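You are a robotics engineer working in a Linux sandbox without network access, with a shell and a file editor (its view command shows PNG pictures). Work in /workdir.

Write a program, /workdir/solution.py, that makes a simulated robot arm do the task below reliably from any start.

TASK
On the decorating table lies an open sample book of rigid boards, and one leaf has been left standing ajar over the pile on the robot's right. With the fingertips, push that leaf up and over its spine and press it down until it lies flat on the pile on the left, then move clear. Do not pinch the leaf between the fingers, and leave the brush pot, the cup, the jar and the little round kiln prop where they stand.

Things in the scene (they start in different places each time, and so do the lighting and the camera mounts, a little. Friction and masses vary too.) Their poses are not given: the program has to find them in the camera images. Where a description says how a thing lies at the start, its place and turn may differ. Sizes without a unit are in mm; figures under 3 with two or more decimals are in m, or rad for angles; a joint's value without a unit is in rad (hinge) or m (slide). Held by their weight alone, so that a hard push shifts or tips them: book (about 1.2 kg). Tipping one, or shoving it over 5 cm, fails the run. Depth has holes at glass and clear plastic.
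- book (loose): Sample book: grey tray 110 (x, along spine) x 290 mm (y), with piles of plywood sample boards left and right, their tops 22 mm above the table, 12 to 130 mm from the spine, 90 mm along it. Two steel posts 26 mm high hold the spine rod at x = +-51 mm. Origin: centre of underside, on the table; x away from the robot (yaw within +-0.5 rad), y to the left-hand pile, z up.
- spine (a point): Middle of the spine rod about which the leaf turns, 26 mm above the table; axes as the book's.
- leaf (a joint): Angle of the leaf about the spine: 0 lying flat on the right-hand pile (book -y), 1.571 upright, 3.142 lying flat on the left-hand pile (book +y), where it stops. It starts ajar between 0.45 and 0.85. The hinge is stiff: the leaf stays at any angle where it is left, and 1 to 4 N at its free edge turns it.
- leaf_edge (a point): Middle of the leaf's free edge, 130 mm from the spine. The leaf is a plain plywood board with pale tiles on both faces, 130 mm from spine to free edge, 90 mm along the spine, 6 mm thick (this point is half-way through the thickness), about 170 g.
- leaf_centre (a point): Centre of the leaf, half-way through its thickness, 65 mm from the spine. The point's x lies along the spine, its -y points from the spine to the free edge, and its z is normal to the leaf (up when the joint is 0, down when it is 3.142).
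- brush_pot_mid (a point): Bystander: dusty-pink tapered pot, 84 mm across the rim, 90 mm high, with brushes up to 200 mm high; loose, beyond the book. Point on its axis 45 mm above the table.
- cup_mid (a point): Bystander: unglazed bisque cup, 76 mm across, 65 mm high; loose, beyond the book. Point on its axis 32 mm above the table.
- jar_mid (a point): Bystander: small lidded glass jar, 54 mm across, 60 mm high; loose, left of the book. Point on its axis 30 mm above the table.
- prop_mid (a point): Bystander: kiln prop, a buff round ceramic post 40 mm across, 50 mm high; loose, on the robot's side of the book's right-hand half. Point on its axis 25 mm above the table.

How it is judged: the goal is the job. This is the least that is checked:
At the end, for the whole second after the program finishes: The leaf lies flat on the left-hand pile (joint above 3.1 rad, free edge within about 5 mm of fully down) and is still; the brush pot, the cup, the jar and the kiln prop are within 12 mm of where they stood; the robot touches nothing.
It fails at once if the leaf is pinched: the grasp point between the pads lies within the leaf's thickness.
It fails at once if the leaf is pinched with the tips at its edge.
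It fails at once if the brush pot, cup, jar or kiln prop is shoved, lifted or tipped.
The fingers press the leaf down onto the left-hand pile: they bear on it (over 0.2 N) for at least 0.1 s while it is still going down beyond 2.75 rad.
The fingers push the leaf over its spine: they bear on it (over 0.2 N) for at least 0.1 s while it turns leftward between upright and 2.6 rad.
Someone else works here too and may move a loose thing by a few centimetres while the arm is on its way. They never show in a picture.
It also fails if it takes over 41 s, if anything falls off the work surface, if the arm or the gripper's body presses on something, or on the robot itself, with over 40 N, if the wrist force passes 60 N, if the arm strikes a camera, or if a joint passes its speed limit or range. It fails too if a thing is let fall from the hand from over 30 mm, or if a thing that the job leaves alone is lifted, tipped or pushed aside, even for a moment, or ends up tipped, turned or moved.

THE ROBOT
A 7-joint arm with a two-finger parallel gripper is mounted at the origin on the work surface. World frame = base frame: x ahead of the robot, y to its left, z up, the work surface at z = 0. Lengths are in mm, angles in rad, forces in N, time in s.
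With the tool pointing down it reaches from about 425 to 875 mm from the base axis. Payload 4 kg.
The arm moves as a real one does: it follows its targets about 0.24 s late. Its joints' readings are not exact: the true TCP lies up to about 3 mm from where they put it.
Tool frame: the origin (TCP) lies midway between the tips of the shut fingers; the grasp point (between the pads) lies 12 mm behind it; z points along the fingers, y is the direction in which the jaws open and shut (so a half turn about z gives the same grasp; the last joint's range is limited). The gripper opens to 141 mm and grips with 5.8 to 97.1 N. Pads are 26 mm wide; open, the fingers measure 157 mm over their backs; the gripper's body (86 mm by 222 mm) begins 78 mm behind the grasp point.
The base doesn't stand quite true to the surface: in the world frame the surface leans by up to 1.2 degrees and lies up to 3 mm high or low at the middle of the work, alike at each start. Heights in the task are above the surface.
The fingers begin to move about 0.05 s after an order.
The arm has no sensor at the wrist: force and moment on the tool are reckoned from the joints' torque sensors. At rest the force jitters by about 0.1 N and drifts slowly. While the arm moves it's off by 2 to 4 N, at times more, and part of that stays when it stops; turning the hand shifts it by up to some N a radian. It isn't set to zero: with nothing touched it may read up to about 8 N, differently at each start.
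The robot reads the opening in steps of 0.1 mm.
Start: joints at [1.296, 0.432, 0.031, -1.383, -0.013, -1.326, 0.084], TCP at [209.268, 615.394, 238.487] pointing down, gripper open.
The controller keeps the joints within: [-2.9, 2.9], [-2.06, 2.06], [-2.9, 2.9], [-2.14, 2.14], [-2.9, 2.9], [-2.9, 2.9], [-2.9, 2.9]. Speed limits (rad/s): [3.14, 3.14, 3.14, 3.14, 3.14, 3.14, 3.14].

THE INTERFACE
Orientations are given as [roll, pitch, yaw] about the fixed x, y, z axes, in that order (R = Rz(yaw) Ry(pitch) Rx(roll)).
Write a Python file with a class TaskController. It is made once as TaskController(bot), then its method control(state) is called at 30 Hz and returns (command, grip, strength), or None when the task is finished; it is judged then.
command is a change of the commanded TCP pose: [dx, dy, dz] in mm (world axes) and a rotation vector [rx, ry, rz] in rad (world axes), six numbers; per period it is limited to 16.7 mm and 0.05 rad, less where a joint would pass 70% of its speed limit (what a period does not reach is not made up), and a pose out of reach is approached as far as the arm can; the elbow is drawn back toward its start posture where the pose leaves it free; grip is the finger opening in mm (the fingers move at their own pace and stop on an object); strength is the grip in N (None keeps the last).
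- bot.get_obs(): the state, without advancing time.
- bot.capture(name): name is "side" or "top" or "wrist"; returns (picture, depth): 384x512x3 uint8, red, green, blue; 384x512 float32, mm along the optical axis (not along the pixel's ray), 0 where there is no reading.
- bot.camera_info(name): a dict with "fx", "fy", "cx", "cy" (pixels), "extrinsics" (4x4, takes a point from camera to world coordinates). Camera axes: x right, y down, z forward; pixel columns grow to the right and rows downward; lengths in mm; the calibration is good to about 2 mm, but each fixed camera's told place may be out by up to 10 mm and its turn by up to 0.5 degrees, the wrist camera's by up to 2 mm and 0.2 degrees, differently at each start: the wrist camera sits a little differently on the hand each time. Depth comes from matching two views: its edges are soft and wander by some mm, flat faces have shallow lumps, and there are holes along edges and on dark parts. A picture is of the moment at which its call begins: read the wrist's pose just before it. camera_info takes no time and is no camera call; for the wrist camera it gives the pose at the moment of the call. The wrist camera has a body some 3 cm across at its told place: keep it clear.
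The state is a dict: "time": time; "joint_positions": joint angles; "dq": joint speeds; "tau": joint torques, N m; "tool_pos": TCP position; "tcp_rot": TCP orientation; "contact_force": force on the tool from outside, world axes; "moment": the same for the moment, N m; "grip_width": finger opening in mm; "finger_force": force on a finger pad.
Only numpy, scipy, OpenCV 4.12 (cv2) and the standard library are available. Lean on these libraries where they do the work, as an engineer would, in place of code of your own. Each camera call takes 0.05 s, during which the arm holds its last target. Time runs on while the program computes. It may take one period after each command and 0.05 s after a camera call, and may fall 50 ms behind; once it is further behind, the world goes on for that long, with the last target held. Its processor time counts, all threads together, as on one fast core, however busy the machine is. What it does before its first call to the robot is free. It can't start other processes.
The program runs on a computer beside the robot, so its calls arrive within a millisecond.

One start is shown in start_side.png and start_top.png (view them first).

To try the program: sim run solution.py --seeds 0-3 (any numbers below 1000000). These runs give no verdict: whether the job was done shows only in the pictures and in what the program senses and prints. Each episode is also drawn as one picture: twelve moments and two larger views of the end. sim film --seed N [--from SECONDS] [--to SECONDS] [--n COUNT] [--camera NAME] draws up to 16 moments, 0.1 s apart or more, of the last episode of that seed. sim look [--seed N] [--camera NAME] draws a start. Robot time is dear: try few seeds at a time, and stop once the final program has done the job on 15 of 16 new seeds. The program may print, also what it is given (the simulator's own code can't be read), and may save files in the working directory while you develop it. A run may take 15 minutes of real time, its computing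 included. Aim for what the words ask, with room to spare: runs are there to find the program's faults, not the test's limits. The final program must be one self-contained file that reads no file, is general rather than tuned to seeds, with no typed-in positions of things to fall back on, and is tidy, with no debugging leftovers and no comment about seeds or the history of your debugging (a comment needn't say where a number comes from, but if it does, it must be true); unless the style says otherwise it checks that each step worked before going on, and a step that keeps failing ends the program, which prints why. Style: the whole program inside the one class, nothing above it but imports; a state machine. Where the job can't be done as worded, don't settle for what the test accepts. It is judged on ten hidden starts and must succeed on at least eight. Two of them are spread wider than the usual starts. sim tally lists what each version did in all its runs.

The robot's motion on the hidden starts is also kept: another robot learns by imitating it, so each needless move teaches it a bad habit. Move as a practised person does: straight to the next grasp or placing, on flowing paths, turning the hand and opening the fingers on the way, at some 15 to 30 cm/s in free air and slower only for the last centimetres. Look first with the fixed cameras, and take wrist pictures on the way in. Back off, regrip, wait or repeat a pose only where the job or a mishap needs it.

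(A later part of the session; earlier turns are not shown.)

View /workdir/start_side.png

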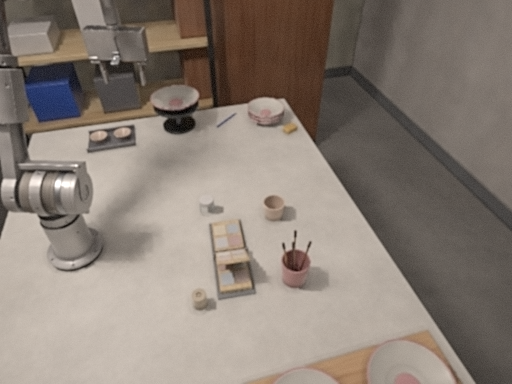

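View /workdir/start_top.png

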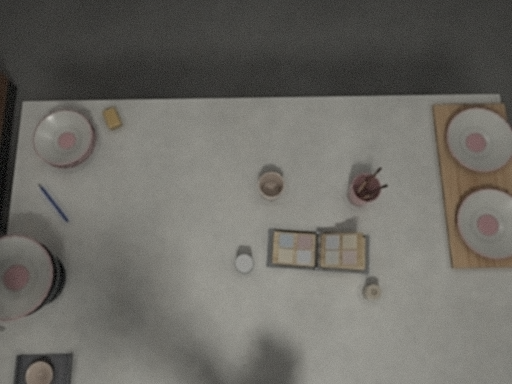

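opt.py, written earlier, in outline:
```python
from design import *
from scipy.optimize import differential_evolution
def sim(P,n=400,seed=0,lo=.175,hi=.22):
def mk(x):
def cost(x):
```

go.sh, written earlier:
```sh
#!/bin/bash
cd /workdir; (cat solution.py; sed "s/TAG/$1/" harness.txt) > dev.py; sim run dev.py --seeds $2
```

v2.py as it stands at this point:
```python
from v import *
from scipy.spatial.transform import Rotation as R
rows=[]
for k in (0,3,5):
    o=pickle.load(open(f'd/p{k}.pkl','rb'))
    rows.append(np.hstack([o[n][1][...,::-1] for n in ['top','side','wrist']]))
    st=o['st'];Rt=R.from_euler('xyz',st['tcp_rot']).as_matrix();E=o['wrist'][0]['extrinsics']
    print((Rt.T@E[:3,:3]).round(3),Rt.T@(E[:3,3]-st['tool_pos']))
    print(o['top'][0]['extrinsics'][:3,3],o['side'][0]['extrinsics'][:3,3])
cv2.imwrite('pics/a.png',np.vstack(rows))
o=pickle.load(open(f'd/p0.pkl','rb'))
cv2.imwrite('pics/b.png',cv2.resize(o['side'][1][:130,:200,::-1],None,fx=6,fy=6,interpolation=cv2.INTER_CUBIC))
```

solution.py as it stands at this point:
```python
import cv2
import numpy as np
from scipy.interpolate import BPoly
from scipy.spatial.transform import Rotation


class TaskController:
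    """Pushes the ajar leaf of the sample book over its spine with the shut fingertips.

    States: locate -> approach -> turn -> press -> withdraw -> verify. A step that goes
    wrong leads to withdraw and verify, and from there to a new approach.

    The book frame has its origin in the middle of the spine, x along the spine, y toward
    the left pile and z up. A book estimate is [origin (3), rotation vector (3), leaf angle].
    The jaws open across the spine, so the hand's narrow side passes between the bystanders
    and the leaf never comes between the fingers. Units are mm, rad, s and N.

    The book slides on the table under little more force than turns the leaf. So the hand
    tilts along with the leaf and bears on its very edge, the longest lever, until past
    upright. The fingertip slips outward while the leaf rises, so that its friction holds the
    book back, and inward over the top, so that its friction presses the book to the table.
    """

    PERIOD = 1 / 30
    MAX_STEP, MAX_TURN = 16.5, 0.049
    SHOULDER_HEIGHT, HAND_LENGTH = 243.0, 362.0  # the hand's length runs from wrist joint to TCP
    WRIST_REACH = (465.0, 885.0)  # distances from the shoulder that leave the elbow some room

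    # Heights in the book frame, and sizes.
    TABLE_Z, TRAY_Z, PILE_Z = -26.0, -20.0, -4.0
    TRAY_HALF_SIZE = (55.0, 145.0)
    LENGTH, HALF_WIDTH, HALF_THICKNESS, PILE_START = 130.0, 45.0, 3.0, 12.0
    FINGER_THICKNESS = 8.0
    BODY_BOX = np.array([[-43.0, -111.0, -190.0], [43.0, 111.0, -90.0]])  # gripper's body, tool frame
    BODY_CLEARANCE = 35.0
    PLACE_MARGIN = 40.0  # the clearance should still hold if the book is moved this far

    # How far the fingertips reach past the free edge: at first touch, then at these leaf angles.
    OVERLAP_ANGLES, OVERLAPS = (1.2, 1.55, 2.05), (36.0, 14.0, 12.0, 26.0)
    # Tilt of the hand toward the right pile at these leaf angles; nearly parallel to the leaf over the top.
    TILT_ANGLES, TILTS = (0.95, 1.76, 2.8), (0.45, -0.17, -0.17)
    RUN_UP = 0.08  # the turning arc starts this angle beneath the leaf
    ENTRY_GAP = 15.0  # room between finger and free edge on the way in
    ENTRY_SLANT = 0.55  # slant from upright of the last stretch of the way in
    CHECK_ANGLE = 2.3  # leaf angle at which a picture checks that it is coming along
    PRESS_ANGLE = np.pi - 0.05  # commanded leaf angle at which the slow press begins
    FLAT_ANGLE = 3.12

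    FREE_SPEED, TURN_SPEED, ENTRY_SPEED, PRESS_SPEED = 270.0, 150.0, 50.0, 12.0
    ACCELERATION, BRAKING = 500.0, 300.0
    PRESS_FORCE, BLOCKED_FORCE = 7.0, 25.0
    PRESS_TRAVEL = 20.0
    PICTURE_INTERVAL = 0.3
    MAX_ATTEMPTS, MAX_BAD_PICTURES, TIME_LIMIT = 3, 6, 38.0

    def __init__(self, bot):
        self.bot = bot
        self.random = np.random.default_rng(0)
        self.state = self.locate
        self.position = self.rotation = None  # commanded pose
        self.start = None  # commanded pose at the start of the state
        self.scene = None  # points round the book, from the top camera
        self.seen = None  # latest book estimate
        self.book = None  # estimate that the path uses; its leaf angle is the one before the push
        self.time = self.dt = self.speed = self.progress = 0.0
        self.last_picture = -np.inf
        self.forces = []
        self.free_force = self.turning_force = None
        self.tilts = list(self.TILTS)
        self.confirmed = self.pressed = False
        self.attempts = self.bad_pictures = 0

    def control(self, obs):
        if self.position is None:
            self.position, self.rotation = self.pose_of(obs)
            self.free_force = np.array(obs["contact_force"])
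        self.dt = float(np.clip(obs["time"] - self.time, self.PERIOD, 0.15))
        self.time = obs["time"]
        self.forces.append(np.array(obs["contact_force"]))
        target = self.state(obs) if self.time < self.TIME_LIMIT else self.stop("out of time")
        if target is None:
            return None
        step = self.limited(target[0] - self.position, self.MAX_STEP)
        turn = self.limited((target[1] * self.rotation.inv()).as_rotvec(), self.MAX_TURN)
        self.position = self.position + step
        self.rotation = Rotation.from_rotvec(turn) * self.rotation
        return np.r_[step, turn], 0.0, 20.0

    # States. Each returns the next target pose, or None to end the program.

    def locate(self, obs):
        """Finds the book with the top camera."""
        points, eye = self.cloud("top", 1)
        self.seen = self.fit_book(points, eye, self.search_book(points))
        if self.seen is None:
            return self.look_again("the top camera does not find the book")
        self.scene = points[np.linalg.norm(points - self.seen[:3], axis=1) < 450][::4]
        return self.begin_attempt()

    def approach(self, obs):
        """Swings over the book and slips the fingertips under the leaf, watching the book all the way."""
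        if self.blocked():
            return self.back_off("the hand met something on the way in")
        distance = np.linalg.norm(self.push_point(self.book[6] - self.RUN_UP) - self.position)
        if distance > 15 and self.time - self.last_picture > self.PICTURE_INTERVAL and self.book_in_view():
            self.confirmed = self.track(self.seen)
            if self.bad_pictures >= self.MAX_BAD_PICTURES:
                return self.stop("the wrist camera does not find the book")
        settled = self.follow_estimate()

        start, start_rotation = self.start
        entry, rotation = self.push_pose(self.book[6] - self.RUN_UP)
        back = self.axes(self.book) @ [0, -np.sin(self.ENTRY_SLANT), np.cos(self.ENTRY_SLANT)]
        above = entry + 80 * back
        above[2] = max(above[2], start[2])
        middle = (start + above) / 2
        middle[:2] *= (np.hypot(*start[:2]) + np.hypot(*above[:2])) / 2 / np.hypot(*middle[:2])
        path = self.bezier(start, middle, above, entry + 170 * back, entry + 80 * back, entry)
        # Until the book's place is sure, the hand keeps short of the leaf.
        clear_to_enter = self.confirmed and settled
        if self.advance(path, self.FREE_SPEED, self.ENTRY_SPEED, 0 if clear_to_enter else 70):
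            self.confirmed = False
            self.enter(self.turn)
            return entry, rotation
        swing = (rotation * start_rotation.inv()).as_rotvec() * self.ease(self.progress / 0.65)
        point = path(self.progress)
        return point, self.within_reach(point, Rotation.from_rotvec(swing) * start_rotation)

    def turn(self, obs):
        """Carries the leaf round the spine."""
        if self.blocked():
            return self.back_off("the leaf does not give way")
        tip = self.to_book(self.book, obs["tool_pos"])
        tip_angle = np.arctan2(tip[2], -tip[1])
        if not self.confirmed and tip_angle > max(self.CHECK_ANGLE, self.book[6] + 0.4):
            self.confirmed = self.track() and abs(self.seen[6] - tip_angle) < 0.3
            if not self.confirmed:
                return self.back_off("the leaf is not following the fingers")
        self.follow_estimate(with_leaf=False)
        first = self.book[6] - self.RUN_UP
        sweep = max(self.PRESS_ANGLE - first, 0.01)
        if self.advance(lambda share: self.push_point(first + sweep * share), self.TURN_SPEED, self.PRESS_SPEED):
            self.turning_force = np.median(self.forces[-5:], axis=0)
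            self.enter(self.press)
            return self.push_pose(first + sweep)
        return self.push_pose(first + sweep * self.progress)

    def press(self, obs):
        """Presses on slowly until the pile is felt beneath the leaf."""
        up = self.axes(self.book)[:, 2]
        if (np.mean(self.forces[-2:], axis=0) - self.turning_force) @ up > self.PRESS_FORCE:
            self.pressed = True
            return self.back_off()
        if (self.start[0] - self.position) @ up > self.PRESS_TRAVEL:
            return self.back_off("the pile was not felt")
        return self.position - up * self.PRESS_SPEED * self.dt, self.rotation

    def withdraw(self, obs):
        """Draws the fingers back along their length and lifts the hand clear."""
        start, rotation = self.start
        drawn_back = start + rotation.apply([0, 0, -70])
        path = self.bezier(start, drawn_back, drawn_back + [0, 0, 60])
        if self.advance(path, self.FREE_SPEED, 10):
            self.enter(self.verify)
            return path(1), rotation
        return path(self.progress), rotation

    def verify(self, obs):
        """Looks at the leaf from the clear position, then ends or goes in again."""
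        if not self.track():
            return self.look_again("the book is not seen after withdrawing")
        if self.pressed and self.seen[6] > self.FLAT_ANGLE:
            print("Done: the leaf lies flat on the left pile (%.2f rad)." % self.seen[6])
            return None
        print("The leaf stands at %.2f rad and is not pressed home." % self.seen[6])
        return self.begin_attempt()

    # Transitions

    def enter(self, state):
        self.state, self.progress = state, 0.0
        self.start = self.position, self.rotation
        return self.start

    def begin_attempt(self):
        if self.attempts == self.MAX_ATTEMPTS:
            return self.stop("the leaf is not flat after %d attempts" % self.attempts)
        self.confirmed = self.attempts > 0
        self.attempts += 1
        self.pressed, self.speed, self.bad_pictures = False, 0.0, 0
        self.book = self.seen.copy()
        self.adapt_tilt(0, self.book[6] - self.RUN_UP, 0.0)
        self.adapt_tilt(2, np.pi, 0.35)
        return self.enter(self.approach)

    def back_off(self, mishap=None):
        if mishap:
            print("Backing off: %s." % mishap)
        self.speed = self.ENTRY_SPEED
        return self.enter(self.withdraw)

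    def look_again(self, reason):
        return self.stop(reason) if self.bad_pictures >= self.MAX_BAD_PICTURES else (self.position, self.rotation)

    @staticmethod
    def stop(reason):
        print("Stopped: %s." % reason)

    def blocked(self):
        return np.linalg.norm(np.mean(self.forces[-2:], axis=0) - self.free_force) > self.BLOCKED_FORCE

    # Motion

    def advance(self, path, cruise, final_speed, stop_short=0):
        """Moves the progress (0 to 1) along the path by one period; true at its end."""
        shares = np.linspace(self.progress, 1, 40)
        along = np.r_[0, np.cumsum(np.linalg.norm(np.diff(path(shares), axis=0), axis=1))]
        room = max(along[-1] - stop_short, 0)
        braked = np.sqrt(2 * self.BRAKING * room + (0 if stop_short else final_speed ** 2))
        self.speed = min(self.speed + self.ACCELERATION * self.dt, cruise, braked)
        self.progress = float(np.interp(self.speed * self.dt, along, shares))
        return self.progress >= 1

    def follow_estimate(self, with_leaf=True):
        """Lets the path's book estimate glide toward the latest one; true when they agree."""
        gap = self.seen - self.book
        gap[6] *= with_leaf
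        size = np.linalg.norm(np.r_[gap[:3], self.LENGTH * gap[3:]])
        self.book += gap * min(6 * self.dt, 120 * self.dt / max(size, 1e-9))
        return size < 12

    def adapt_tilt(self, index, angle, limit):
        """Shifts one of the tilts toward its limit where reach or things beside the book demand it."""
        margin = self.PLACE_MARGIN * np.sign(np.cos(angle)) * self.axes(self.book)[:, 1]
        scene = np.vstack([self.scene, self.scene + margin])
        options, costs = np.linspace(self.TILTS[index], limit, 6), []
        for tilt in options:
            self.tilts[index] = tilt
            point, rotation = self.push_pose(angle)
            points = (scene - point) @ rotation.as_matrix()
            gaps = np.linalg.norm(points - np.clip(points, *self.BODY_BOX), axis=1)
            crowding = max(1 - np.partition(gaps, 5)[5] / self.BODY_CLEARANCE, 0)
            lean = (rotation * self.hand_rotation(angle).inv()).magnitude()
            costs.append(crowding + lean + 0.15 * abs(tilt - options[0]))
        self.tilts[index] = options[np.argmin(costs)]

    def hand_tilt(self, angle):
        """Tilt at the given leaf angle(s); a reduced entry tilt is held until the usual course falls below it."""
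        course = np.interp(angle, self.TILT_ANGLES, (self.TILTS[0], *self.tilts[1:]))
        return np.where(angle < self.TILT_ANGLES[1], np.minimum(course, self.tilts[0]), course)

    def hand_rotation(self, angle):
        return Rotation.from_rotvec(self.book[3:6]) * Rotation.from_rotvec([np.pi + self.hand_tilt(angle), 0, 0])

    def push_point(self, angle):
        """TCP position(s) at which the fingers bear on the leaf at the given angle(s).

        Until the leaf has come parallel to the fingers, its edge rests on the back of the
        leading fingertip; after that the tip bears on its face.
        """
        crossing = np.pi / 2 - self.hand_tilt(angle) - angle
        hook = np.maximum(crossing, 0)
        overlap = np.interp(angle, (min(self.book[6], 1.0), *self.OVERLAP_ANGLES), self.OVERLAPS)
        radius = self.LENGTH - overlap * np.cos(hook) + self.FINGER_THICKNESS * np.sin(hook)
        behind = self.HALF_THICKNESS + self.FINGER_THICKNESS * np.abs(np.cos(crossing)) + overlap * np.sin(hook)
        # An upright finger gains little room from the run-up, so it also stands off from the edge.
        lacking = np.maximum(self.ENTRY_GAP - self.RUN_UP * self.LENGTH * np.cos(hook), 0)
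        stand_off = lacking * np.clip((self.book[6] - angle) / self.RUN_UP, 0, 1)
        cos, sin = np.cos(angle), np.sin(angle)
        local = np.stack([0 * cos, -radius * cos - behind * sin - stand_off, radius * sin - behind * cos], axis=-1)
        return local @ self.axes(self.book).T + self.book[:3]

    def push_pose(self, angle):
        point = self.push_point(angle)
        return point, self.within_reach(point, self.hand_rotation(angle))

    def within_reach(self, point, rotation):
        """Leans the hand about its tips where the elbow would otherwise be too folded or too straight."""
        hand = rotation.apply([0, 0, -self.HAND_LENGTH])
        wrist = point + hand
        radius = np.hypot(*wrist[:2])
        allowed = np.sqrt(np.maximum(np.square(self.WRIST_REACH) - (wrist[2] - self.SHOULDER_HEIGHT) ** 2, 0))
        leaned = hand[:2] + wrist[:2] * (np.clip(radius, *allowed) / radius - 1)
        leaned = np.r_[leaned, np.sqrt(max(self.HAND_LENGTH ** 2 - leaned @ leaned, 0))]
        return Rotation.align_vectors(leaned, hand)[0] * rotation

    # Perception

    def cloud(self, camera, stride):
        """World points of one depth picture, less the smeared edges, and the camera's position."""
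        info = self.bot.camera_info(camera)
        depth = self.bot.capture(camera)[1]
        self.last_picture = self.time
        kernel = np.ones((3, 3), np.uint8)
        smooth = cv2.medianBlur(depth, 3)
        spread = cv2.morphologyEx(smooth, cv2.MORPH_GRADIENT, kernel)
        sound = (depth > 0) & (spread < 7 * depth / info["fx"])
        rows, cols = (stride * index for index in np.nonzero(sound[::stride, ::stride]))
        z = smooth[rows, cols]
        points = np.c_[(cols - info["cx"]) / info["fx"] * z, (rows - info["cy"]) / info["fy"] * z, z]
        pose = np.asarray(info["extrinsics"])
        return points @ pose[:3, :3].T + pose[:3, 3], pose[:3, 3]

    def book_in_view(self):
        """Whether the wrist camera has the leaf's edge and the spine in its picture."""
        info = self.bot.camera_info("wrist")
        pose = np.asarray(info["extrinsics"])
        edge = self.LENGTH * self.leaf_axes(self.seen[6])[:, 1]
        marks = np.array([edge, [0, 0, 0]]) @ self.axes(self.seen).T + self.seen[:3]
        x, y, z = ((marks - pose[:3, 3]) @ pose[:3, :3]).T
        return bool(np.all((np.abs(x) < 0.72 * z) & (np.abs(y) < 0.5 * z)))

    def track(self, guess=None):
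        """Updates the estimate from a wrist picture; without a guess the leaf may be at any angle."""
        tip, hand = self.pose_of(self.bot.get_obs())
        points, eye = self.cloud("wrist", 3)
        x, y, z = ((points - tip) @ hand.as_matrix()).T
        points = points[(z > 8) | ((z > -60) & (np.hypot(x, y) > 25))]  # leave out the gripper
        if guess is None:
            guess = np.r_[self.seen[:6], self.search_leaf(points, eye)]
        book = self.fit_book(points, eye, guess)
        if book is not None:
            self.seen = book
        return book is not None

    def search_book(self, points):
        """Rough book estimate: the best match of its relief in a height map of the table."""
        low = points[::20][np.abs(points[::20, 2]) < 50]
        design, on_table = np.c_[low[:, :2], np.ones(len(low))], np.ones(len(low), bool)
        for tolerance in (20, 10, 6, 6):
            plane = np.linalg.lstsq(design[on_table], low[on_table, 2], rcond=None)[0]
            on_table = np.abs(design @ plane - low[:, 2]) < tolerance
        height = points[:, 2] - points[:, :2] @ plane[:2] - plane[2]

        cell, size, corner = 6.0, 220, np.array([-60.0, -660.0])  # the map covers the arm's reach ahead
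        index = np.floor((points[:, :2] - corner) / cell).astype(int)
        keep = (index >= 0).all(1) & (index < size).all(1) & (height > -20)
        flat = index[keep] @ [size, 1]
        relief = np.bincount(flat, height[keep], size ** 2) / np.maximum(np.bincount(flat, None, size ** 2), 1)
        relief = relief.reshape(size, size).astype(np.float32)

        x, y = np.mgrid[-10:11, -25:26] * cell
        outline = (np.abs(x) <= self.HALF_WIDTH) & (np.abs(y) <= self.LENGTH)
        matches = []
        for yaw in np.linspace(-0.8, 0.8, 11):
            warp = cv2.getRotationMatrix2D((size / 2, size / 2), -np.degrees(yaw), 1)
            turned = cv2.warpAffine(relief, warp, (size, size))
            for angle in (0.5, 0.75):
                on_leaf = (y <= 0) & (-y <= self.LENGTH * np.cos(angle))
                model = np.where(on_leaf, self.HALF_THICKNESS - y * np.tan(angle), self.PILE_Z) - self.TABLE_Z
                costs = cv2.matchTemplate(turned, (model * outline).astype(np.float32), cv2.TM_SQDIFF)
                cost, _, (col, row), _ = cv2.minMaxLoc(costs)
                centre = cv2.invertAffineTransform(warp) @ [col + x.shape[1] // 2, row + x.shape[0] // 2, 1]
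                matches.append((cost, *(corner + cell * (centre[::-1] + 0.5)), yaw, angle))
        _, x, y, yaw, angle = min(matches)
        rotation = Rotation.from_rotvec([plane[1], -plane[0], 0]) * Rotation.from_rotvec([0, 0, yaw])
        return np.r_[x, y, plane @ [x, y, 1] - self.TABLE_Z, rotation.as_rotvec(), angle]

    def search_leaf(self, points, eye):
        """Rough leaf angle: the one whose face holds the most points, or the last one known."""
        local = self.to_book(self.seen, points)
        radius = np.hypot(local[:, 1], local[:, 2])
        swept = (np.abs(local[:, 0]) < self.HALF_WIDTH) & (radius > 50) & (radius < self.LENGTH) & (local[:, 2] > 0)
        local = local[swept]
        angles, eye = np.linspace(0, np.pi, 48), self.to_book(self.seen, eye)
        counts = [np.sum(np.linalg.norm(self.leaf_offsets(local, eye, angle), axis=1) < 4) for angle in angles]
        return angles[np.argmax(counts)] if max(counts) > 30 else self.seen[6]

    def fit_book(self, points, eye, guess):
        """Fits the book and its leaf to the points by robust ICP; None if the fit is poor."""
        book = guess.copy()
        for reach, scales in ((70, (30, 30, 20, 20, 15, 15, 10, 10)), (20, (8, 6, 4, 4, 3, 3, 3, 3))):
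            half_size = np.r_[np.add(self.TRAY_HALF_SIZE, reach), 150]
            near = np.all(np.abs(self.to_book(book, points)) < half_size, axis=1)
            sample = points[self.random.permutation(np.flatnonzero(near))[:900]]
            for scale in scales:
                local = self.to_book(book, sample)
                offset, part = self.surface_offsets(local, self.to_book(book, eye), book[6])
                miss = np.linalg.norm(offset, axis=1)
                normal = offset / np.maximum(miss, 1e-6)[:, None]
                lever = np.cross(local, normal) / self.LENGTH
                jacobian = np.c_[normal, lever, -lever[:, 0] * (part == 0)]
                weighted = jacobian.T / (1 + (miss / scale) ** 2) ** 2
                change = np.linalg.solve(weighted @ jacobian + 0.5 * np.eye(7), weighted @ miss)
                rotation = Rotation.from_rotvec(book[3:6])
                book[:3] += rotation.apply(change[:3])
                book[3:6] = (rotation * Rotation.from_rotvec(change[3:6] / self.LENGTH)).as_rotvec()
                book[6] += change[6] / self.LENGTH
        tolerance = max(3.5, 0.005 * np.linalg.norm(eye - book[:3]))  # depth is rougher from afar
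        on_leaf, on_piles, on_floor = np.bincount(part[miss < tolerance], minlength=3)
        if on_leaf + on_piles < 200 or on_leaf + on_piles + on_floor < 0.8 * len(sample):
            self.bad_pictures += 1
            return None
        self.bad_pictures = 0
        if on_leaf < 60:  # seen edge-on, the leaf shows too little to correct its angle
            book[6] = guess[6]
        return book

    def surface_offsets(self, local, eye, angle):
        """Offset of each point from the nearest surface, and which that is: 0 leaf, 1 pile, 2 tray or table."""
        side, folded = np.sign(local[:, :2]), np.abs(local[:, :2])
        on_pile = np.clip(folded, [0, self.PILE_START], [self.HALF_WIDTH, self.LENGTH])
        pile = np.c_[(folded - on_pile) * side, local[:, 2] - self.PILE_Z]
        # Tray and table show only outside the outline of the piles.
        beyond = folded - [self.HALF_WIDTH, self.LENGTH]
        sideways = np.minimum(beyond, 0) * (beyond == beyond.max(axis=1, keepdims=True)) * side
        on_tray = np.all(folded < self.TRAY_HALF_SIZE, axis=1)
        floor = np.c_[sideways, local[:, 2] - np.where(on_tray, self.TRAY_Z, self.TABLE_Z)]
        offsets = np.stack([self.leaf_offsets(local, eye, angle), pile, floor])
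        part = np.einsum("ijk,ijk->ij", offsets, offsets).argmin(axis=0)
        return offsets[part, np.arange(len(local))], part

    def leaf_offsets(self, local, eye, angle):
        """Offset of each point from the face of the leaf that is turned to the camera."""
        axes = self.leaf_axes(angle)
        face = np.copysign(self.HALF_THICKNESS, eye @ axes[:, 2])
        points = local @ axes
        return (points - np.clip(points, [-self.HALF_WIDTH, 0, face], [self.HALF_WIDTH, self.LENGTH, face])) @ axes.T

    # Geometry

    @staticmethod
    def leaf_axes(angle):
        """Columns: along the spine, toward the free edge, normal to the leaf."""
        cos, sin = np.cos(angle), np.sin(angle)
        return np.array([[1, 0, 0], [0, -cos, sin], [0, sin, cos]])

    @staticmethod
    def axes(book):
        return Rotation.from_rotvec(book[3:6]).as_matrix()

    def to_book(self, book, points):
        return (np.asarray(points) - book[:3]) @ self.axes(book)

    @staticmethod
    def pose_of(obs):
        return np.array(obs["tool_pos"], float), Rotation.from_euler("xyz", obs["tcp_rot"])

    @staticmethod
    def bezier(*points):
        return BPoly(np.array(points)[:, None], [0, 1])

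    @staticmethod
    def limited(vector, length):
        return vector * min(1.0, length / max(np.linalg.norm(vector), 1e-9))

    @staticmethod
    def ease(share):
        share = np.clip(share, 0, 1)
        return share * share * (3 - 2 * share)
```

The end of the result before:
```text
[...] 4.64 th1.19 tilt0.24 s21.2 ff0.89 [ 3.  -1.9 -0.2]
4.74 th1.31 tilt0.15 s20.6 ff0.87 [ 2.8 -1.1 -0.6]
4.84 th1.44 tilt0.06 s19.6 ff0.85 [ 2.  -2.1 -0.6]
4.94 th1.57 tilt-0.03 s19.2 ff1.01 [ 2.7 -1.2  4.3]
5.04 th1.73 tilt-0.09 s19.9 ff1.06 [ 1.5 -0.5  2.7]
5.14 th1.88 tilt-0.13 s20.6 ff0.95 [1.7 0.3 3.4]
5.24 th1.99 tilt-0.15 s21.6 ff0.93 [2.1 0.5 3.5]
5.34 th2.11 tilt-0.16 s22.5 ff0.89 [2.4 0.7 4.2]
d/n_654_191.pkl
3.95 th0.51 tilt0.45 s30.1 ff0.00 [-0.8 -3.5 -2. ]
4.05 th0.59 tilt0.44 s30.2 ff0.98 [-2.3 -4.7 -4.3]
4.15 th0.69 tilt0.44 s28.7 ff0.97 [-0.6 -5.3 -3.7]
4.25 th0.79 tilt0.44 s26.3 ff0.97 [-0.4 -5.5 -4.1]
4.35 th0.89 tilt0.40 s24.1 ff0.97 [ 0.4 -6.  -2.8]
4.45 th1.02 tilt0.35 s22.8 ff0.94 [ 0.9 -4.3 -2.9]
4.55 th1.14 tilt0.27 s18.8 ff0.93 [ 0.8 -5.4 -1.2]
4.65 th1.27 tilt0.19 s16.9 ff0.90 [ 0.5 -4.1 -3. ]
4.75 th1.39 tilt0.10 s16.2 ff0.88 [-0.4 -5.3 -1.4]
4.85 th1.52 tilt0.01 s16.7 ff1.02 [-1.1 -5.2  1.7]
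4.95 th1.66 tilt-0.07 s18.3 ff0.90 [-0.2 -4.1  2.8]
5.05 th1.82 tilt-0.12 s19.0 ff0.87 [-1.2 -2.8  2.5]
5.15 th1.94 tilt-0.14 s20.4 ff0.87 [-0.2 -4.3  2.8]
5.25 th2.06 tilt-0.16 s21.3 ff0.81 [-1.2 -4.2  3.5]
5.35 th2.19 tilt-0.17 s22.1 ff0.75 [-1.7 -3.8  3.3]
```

```bash
cd /workdir; cat > opt3.py <<'E'
from opt import *
def job(a):
    e,S=a;k=.95+(.45-e)/(.62/.81)
    m,y,th,sm=sim(dict(run=.08,v=150,tilt=([k,1.76],[e,-.17]),s=S),1500,5)
    return 'cap %.2f %s >10 %.1f%% >20 %.1f%% smin p1 %.1f'%(e,S,(m>10).mean()*100,(m>20).mean()*100,np.percentile(sm[m<30],1))
Ss=[([None,1.2,1.55,2.05],[36,14,12,26]),([None,1.2,1.55,2.05],[36,16,11,26]),([None,1.2,1.5,2.0],[36,16,10,26]),([None,1.2,1.6,2.1],[36,17,10,26]),([None,1.2,1.45,2.0],[36,15,10,26])]
with Pool(4) as p:print('\n'.join(p.map(job,[(e,S) for e in(.45,0) for S in Ss])))
E
OMP_NUM_THREADS=1 python3 opt3.py
python3 - <<'E'
s=open('solution.py').read()
def rep(a,b):
    global s
    assert s.count(a)==1,a
    s=s.replace(a,b)
rep("""        if self.advance(lambda share: self.push_point(first + sweep * share), self.TURN_SPEED, self.PRESS_SPEED):
""","""        cruise = self.TURN_SPEED * min(np.hypot(*self.book[:2]) / self.NEAR_BASE, 1)
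        if self.advance(lambda share: self.push_point(first + sweep * share), cruise, self.PRESS_SPEED):
""")
rep("""    ACCELERATION, BRAKING""","""    NEAR_BASE = 500.0  # nearer than this the turn is slowed, to spare the joints' speed limits
    ACCELERATION, BRAKING""")
open('solution.py','w').write(s)
E
OMP_NUM_THREADS=1 python3 reach.py | grep -o 'speed[0-9.]*' | sort | tail -2
```

```text
cap 0.45 ([None, 1.2, 1.55, 2.05], [36, 14, 12, 26]) >10 2.5% >20 0.8% smin p1 9.9
cap 0.45 ([None, 1.2, 1.55, 2.05], [36, 16, 11, 26]) >10 2.8% >20 0.6% smin p1 10.0
cap 0.45 ([None, 1.2, 1.5, 2.0], [36, 16, 10, 26]) >10 2.7% >20 0.2% smin p1 9.5
cap 0.45 ([None, 1.2, 1.6, 2.1], [36, 17, 10, 26]) >10 3.1% >20 0.5% smin p1 9.5
cap 0.45 ([None, 1.2, 1.45, 2.0], [36, 15, 10, 26]) >10 2.3% >20 0.1% smin p1 9.1
cap 0.00 ([None, 1.2, 1.55, 2.05], [36, 14, 12, 26]) >10 23.3% >20 16.3% smin p1 0.5
cap 0.00 ([None, 1.2, 1.55, 2.05], [36, 16, 11, 26]) >10 23.4% >20 16.1% smin p1 0.5
cap 0.00 ([None, 1.2, 1.5, 2.0], [36, 16, 10, 26]) >10 22.7% >20 14.1% smin p1 0.5
cap 0.00 ([None, 1.2, 1.6, 2.1], [36, 17, 10, 26]) >10 24.5% >20 16.1% smin p1 0.5
cap 0.00 ([None, 1.2, 1.45, 2.0], [36, 15, 10, 26]) >10 21.6% >20 13.6% smin p1 0.3
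speed0.55
speed0.59
```

```bash
cd /workdir; sed -i 's/(1.2, 1.55, 2.05), (36.0, 14.0, 12.0, 26.0)/(1.2, 1.5, 2.0), (36.0, 15.0, 11.0, 26.0)/' solution.py; for s in 8 2003 9; do ./go.sh o $s | grep -v -e '^1 run' -e drawn -e printed; done; python3 rep.py d/o_*; sed -n 1,75p solution.py; sed -n '/def adapt_tilt/,/def push_pose/p' solution.py; awk 'length>120' solution.py
```

```text
seed 8: ran (9.15 s, 0.05 s of it while the program computed)
  peaks (forces smoothed over 0.04 s; joint_speed as a share of its limit): {'wrist_N': 17.69, 'joint_speed': 0.5}
    Done: the leaf lies flat on the left pile (3.14 rad).
    saved o_402_116 [ 0.45 -0.17 -0.17]
seed 2003: ran (8.2 s)
  peaks (forces smoothed over 0.04 s; joint_speed as a share of its limit): {'wrist_N': 18.57, 'joint_speed': 0.5}
    Done: the leaf lies flat on the left pile (3.14 rad).
    saved o_419_251 [ 0.45 -0.17 -0.17]
seed 9: ran (9.89 s, 0.07 s of it while the program computed)
  peaks (forces smoothed over 0.04 s; joint_speed as a share of its limit): {'wrist_N': 14.34, 'joint_speed': 0.3}
    Done: the leaf lies flat on the left pile (3.14 rad).
    saved o_673_14 [ 0.45 -0.17 -0.17]
d/o_402_116.pkl yaw0.28 th0.80 end3.138 raw [-0.5 -4.3] slide [-2.3 -5.9] jar [-38.4 204.2] r@contact 106 a0.58 r [110.8 115.7 111.9 105.3 101.9] ffup0.9 nocontact 0 
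    press [ -2.6 104.7   3.5] gap21 j4 -2.12 -1.38 j2 0.43 ['2.0s:8', '2.3s:2', '2.6s:2', '2.9s:2', '3.2s:0'] hold 0
d/o_419_251.pkl yaw0.49 th0.84 end3.136 raw [ 0.9 -3.7] slide [-1.6 -3.5] jar [-37.1 194.5] r@contact 105 a0.64 r [109.9 113.1 110.6 105.1 101.9] ffup0.9 nocontact 0 
    press [ -3.2 103.9   6.5] gap21 j4 -1.97 -1.38 j2 0.46 ['1.4s:9', '1.7s:2', '2.0s:1', '2.4s:1', '2.7s:2'] hold 0
d/o_673_14.pkl yaw0.27 th0.73 end3.138 raw [-3.1  0.4] slide [-2.1 -4.6] jar [ 36.8 208.5] r@contact 104 a0.50 r [113.9 115.1 110.8 107.1 101.3] ffup1.0 nocontact 0 
    press [  2.1 102.4   2.1] gap18 j4 -1.63 -1.03 j2 0.82 ['3.1s:15', '3.4s:1', '3.7s:2', '4.0s:3'] hold 0
import cv2
import numpy as np
from scipy.interpolate import BPoly
from scipy.spatial.transform import Rotation


class TaskController:
    """Pushes the ajar leaf of the sample book over its spine with the shut fingertips.

    States: locate -> approach -> turn -> press -> withdraw -> verify. A step that goes
    wrong leads to withdraw and verify, and from there to a new approach.

    The book frame has its origin in the middle of the spine, x along the spine, y toward
    the left pile and z up. A book estimate is [origin (3), rotation vector (3), leaf angle].
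    The jaws open across the spine, so the hand's narrow side passes between the bystanders
    and the leaf never comes between the fingers. Units are mm, rad, s and N.

    The book slides on the table under little more force than turns the leaf. So the hand
    tilts along with the leaf and bears on its very edge, the longest lever, until past
    upright. The fingertip slips outward while the leaf rises, so that its friction holds the
    book back, and inward over the top, so that its friction presses the book to the table.
    """

    PERIOD = 1 / 30
    MAX_STEP, MAX_TURN = 16.5, 0.049
    SHOULDER_HEIGHT, HAND_LENGTH = 243.0, 362.0  # the hand's length runs from wrist joint to TCP
    WRIST_REACH = (465.0, 885.0)  # distances from the shoulder that leave the elbow some room

    # Heights in the book frame, and sizes.
    TABLE_Z, TRAY_Z, PILE_Z = -26.0, -20.0, -4.0
    TRAY_HALF_SIZE = (55.0, 145.0)
    LENGTH, HALF_WIDTH, HALF_THICKNESS, PILE_START = 130.0, 45.0, 3.0, 12.0
    FINGER_THICKNESS = 8.0
    BODY_BOX = np.array([[-43.0, -111.0, -190.0], [43.0, 111.0, -90.0]])  # gripper's body, tool frame
    BODY_CLEARANCE = 35.0
    PLACE_MARGIN = 40.0  # the clearance should still hold if the book is moved this far

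    # How far the fingertips reach past the free edge: at first touch, then at these leaf angles.
    OVERLAP_ANGLES, OVERLAPS = (1.2, 1.5, 2.0), (36.0, 15.0, 11.0, 26.0)
    # Tilt of the hand toward the right pile at these leaf angles; nearly parallel to the leaf over the top.
    TILT_ANGLES, TILTS = (0.95, 1.76, 2.8), (0.45, -0.17, -0.17)
    RUN_UP = 0.08  # the turning arc starts this angle beneath the leaf
    ENTRY_GAP = 15.0  # room between finger and free edge on the way in
    ENTRY_SLANT = 0.55  # slant from upright of the last stretch of the way in
    CHECK_ANGLE = 2.3  # leaf angle at which a picture checks that it is coming along
    PRESS_ANGLE = np.pi - 0.05  # commanded leaf angle at which the slow press begins
    FLAT_ANGLE = 3.12

    FREE_SPEED, TURN_SPEED, ENTRY_SPEED, PRESS_SPEED = 270.0, 150.0, 50.0, 12.0
    NEAR_BASE = 500.0  # nearer than this the turn is slowed, to spare the joints' speed limits
    ACCELERATION, BRAKING = 500.0, 300.0
    PRESS_FORCE, BLOCKED_FORCE = 7.0, 25.0
    PRESS_TRAVEL = 20.0
    PICTURE_INTERVAL = 0.3
    MAX_ATTEMPTS, MAX_BAD_PICTURES, TIME_LIMIT = 3, 6, 38.0

    def __init__(self, bot):
        self.bot = bot
        self.random = np.random.default_rng(0)
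        self.state = self.locate
        self.position = self.rotation = None  # commanded pose
        self.start = None  # commanded pose at the start of the state
        self.scene = None  # points round the book, from the top camera
        self.seen = None  # latest book estimate
        self.book = None  # estimate that the path uses; its leaf angle is the one before the push
        self.time = self.dt = self.speed = self.progress = 0.0
        self.last_picture = -np.inf
        self.forces = []
        self.free_force = self.turning_force = None
        self.tilts = list(self.TILTS)
        self.confirmed = self.pressed = False
        self.attempts = self.bad_pictures = 0

    def control(self, obs):
        if self.position is None:
    def adapt_tilt(self, index, angle, limit):
        """Shifts one of the tilts toward its limit where reach or things beside the book demand it."""
        margin = self.PLACE_MARGIN * np.sign(np.cos(angle)) * self.axes(self.book)[:, 1]
        scene = np.vstack([self.scene, self.scene + margin])
        options, costs = np.linspace(self.TILTS[index], limit, 6), []
        for tilt in options:
            self.tilts[index] = tilt
            point, rotation = self.push_pose(angle)
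            points = (scene - point) @ rotation.as_matrix()
            gaps = np.linalg.norm(points - np.clip(points, *self.BODY_BOX), axis=1)
            crowding = max(1 - np.partition(gaps, 5)[5] / self.BODY_CLEARANCE, 0)
            lean = (rotation * self.hand_rotation(angle).inv()).magnitude()
            costs.append(crowding + lean + 0.15 * abs(tilt - options[0]))
        self.tilts[index] = options[np.argmin(costs)]

    def hand_tilt(self, angle):
        """Tilt at the given leaf angle(s); a reduced entry tilt is held until the usual course falls below it."""
        course = np.interp(angle, self.TILT_ANGLES, (self.TILTS[0], *self.tilts[1:]))
        return np.where(angle < self.TILT_ANGLES[1], np.minimum(course, self.tilts[0]), course)

    def hand_rotation(self, angle):
        return Rotation.from_rotvec(self.book[3:6]) * Rotation.from_rotvec([np.pi + self.hand_tilt(angle), 0, 0])

    def push_point(self, angle):
        """TCP position(s) at which the fingers bear on the leaf at the given angle(s).

        Until the leaf has come parallel to the fingers, its edge rests on the back of the
        leading fingertip; after that the tip bears on its face.
        """
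        crossing = np.pi / 2 - self.hand_tilt(angle) - angle
        hook = np.maximum(crossing, 0)
        overlap = np.interp(angle, (min(self.book[6], 1.0), *self.OVERLAP_ANGLES), self.OVERLAPS)
        radius = self.LENGTH - overlap * np.cos(hook) + self.FINGER_THICKNESS * np.sin(hook)
        behind = self.HALF_THICKNESS + self.FINGER_THICKNESS * np.abs(np.cos(crossing)) + overlap * np.sin(hook)
        # An upright finger gains little room from the run-up, so it also stands off from the edge.
        lacking = np.maximum(self.ENTRY_GAP - self.RUN_UP * self.LENGTH * np.cos(hook), 0)
        stand_off = lacking * np.clip((self.book[6] - angle) / self.RUN_UP, 0, 1)
        cos, sin = np.cos(angle), np.sin(angle)
        local = np.stack([0 * cos, -radius * cos - behind * sin - stand_off, radius * sin - behind * cos], axis=-1)
        return local @ self.axes(self.book).T + self.book[:3]

    def push_pose(self, angle):
```

```bash
cd /workdir; sim run solution.py --seeds 3000-3015 > final.txt; grep -v -e printed -e drawn final.txt | sed 's/(forces smoothed.*limit)//' | paste - - - | cut -c1-200; sim tally; python3 - <<'E'
import cv2,numpy as np,glob
t=[];u=[]
for s in range(3000,3016):
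    a=cv2.imread(glob.glob(f'pics/film_*_{s}.png')[0]);w=cv2.resize(a[675:1000,:600],None,fx=.8,fy=.8);cv2.putText(w,str(s),(5,40),0,.7,(0,255,255),2);t.append(w)
    f0=a[:225,:300].astype(int);f2=a[450:675,900:].astype(int)
    d=cv2.resize(np.dstack([f0.mean(2),f2.mean(2),f2.mean(2)]).astype('u1')[50:,80:260],None,fx=2.6,fy=2.0,interpolation=cv2.INTER_CUBIC);cv2.putText(d,str(s),(5,40),0,.7,(0,255,255),2);u.append(d)
cv2.imwrite('pics/a.png',np.vstack([np.hstack(t[i:i+4]) for i in range(0,16,4)]))
cv2.imwrite('pics/b.png',np.vstack([np.hstack(u[i:i+4]) for i in range(0,16,4)]))
E
```

View /workdir/pics/a.png

View /workdir/pics/b.png

```text
seed 3000: ran (9.95 s, 0.07 s of it while the program computed)	  peaks : {'wrist_N': 18.13, 'joint_speed': 0.48}	    Done: the leaf lies flat on the left pile (3.14 rad).
seed 3001: ran (9.02 s, 0.06 s of it while the program computed)	  peaks : {'wrist_N': 13.07, 'joint_speed': 0.44}	    Done: the leaf lies flat on the left pile (3.14 rad).
seed 3002: ran (9.79 s, 0.07 s of it while the program computed)	  peaks : {'wrist_N': 13.91, 'joint_speed': 0.49}	    Done: the leaf lies flat on the left pile (3.14 rad).
seed 3003: ran (8.88 s, 0.07 s of it while the program computed)	  peaks : {'wrist_N': 15.07, 'joint_speed': 0.51}	    Done: the leaf lies flat on the left pile (3.14 rad).
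seed 3004: ran (9.07 s, 0.07 s of it while the program computed)	  peaks : {'wrist_N': 14.28, 'joint_speed': 0.5}	    Done: the leaf lies flat on the left pile (3.14 rad).
seed 3005: ran (9.11 s, 0.06 s of it while the program computed)	  peaks : {'wrist_N': 16.55, 'joint_speed': 0.45}	    Done: the leaf lies flat on the left pile (3.14 rad).
seed 3006: ran (9.57 s, 0.06 s of it while the program computed)	  peaks : {'wrist_N': 13.94, 'joint_speed': 0.45}	    Done: the leaf lies flat on the left pile (3.14 rad).
seed 3007: ran (9.55 s, 0.08 s of it while the program computed)	  peaks : {'wrist_N': 16.88, 'joint_speed': 0.5}	    Done: the leaf lies flat on the left pile (3.14 rad).
seed 3008: ran (8.87 s)	  peaks : {'wrist_N': 14.81, 'joint_speed': 0.42}	    Done: the leaf lies flat on the left pile (3.14 rad).
seed 3009: ran (9.71 s, 0.06 s of it while the program computed)	  peaks : {'wrist_N': 14.48, 'joint_speed': 0.37}	    Done: the leaf lies flat on the left pile (3.14 rad).
seed 3010: ran (9.75 s)	  peaks : {'wrist_N': 16.02, 'joint_speed': 0.48}	    Done: the leaf lies flat on the left pile (3.14 rad).
seed 3011: ran (9.58 s)	  peaks : {'wrist_N': 14.63, 'joint_speed': 0.46}	    Done: the leaf lies flat on the left pile (3.14 rad).
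seed 3012: ran (9.58 s)	  peaks : {'wrist_N': 14.64, 'joint_speed': 0.49}	    Done: the leaf lies flat on the left pile (3.14 rad).
seed 3013: ran (9.45 s)	  peaks : {'wrist_N': 14.71, 'joint_speed': 0.41}	    Done: the leaf lies flat on the left pile (3.14 rad).
seed 3014: ran (10.18 s)	  peaks : {'wrist_N': 17.21, 'joint_speed': 0.37}	    Done: the leaf lies flat on the left pile (3.14 rad).
seed 3015: ran (9.84 s, 0.06 s of it while the program computed)	  peaks : {'wrist_N': 13.18, 'joint_speed': 0.41}	    Done: the leaf lies flat on the left pile (3.14 rad).
16 run		
versions 1-9: 39 runs
version 10, dev.py: 1 runs, on seeds 9; peak wrist force 15 N, highest fall 0 mm, largest shift of a thing to be left alone 0 mm
version 11, dev.py: 1 runs, on seeds 6; peak wrist force 14 N, highest fall 0 mm, largest shift of a thing to be left alone 0 mm
version 12, dev.py: 1 runs, on seeds 12; peak wrist force 3 N, highest fall 0 mm, largest shift of a thing to be left alone 0 mm
version 13, dev.py: 1 runs, on seeds 12; peak wrist force 13 N, highest fall 0 mm, largest shift of a thing to be left alone 0 mm
version 14, solution.py: 16 runs, on seeds 2000-2015; peak wrist force 22 N, highest fall 0 mm, largest shift of a thing to be left alone 1 mm
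version 15, dev.py: 1 runs, on seeds 2014; peak wrist force 19 N, highest fall 0 mm, largest shift of a thing to be left alone 0 mm
version 16, dev.py: 4 runs, on seeds 5,106,2011,2014; peak wrist force 20 N, highest fall 0 mm, largest shift of a thing to be left alone 30 mm
version 17, dev.py: 2 runs, on seeds 5,2011; peak wrist force 4 N, highest fall 0 mm, largest shift of a thing to be left alone 1 mm
version 18, dev.py: 6 runs, on seeds 5,106,112,2003,2011,2014; peak wrist force 19 N, highest fall 0 mm, largest shift of a thing to be left alone 55 mm
version 19, dev.py: 6 runs, on seeds 5,7,106,112,2011,2014; peak wrist force 18 N, highest fall 0 mm, largest shift of a thing to be left alone 0 mm
version 20, dev.py: 3 runs, on seeds 8-9,2003; peak wrist force 19 N, highest fall 0 mm, largest shift of a thing to be left alone 0 mm
version 21, solution.py as it stands: 16 runs, on seeds 3000-3015; peak wrist force 18 N, highest fall 0 mm, largest shift of a thing to be left alone 0 mm
```

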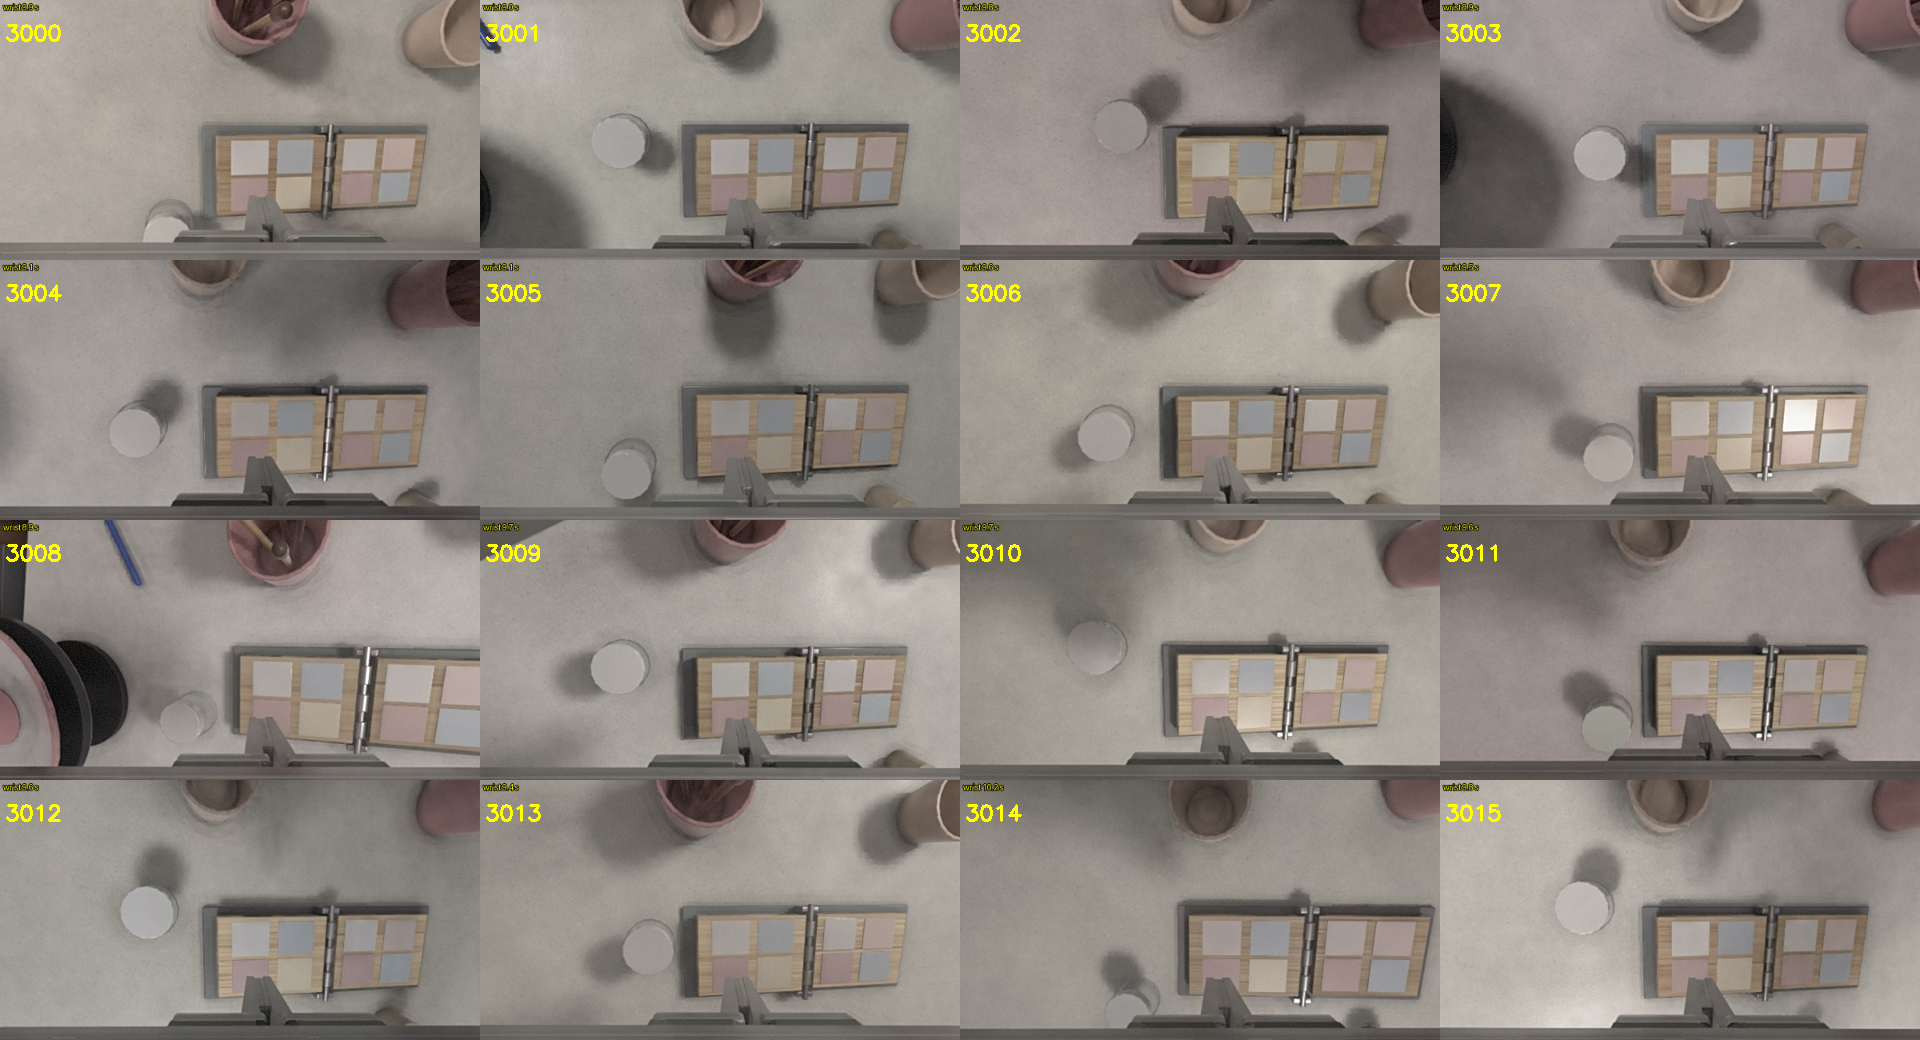

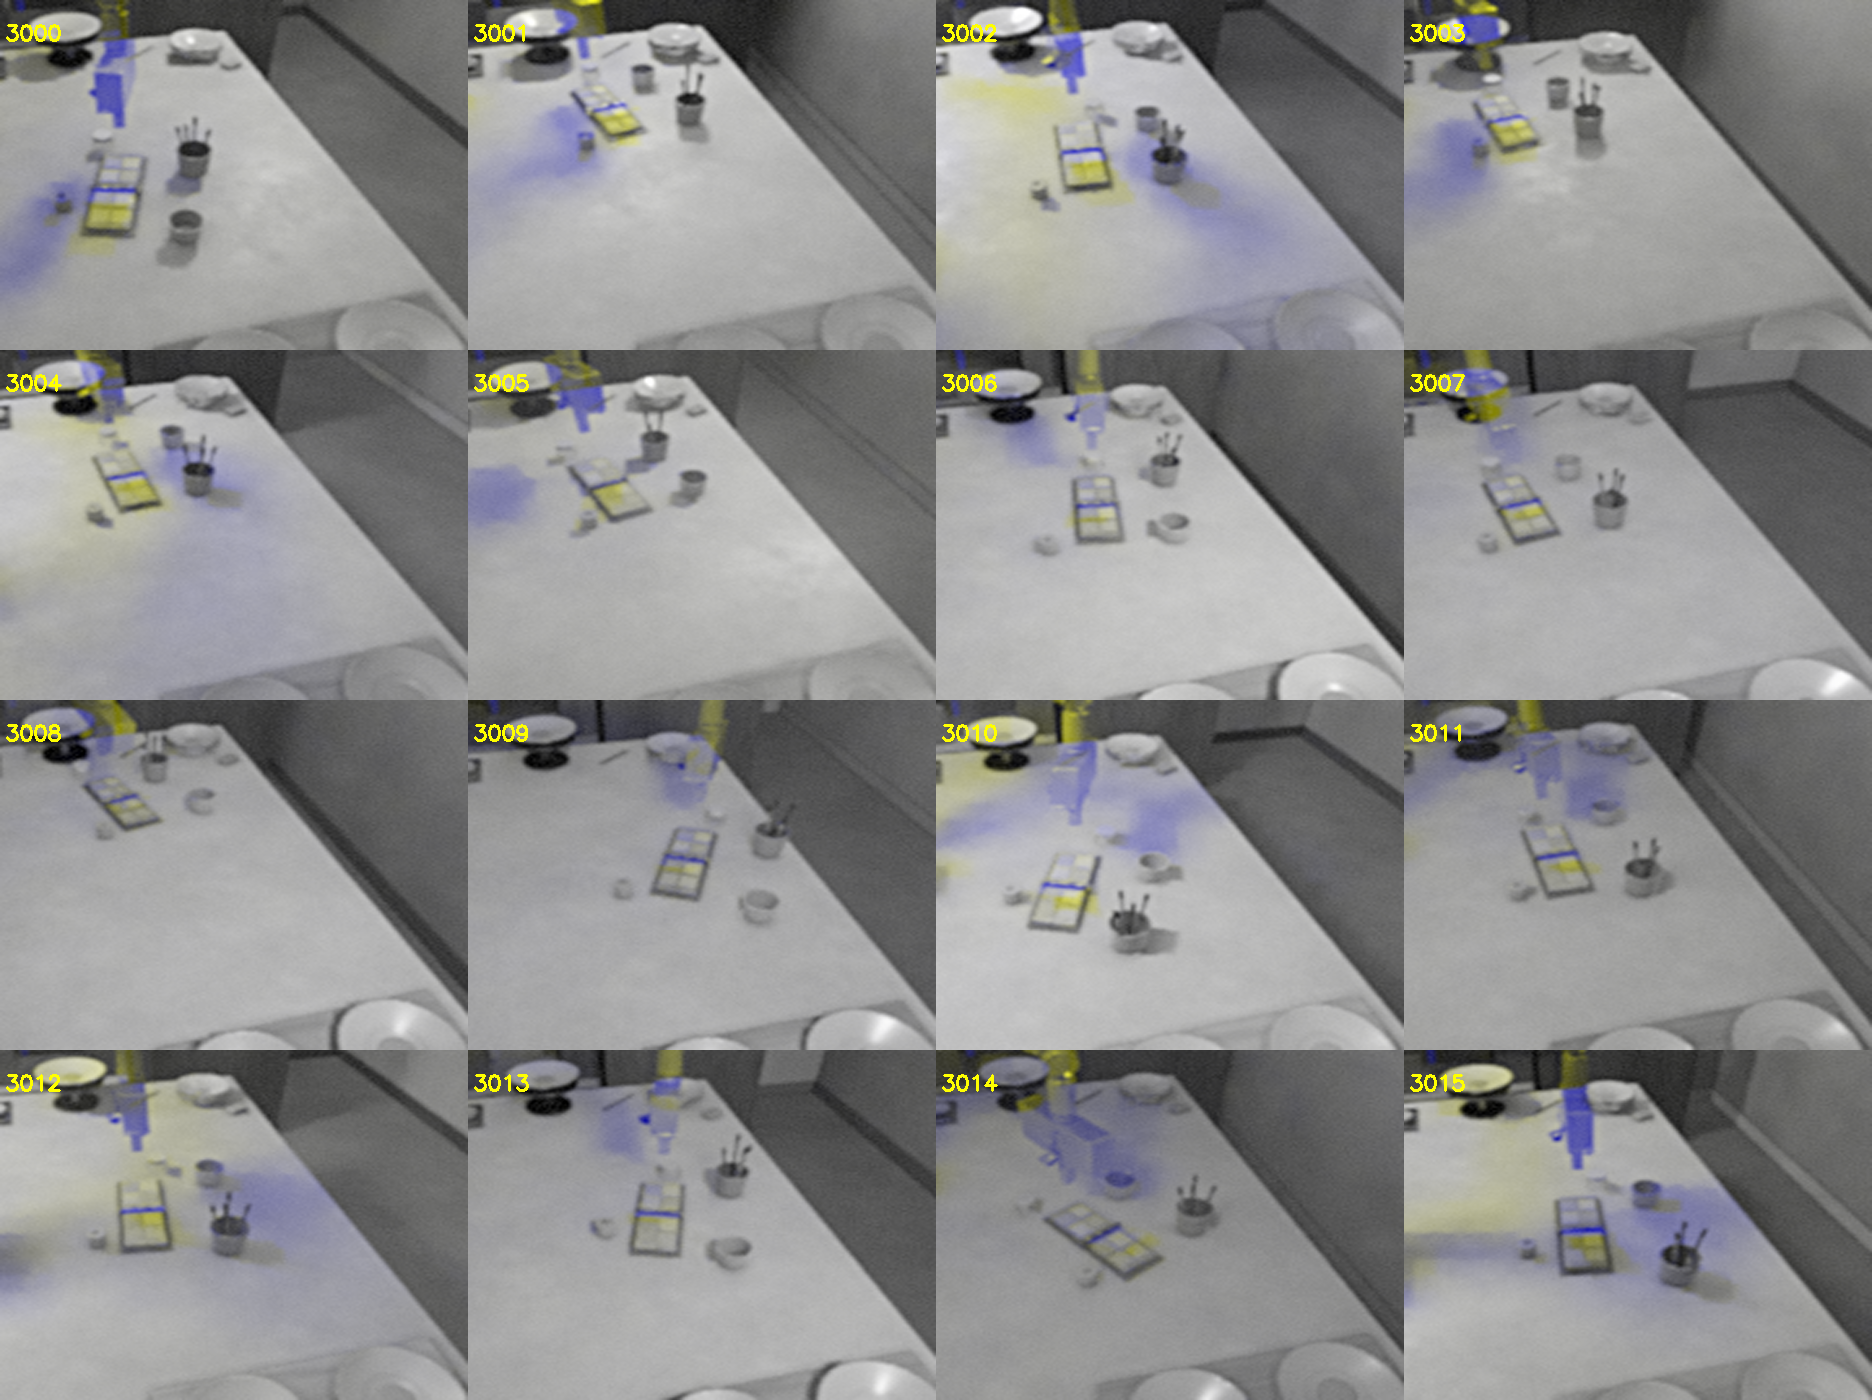

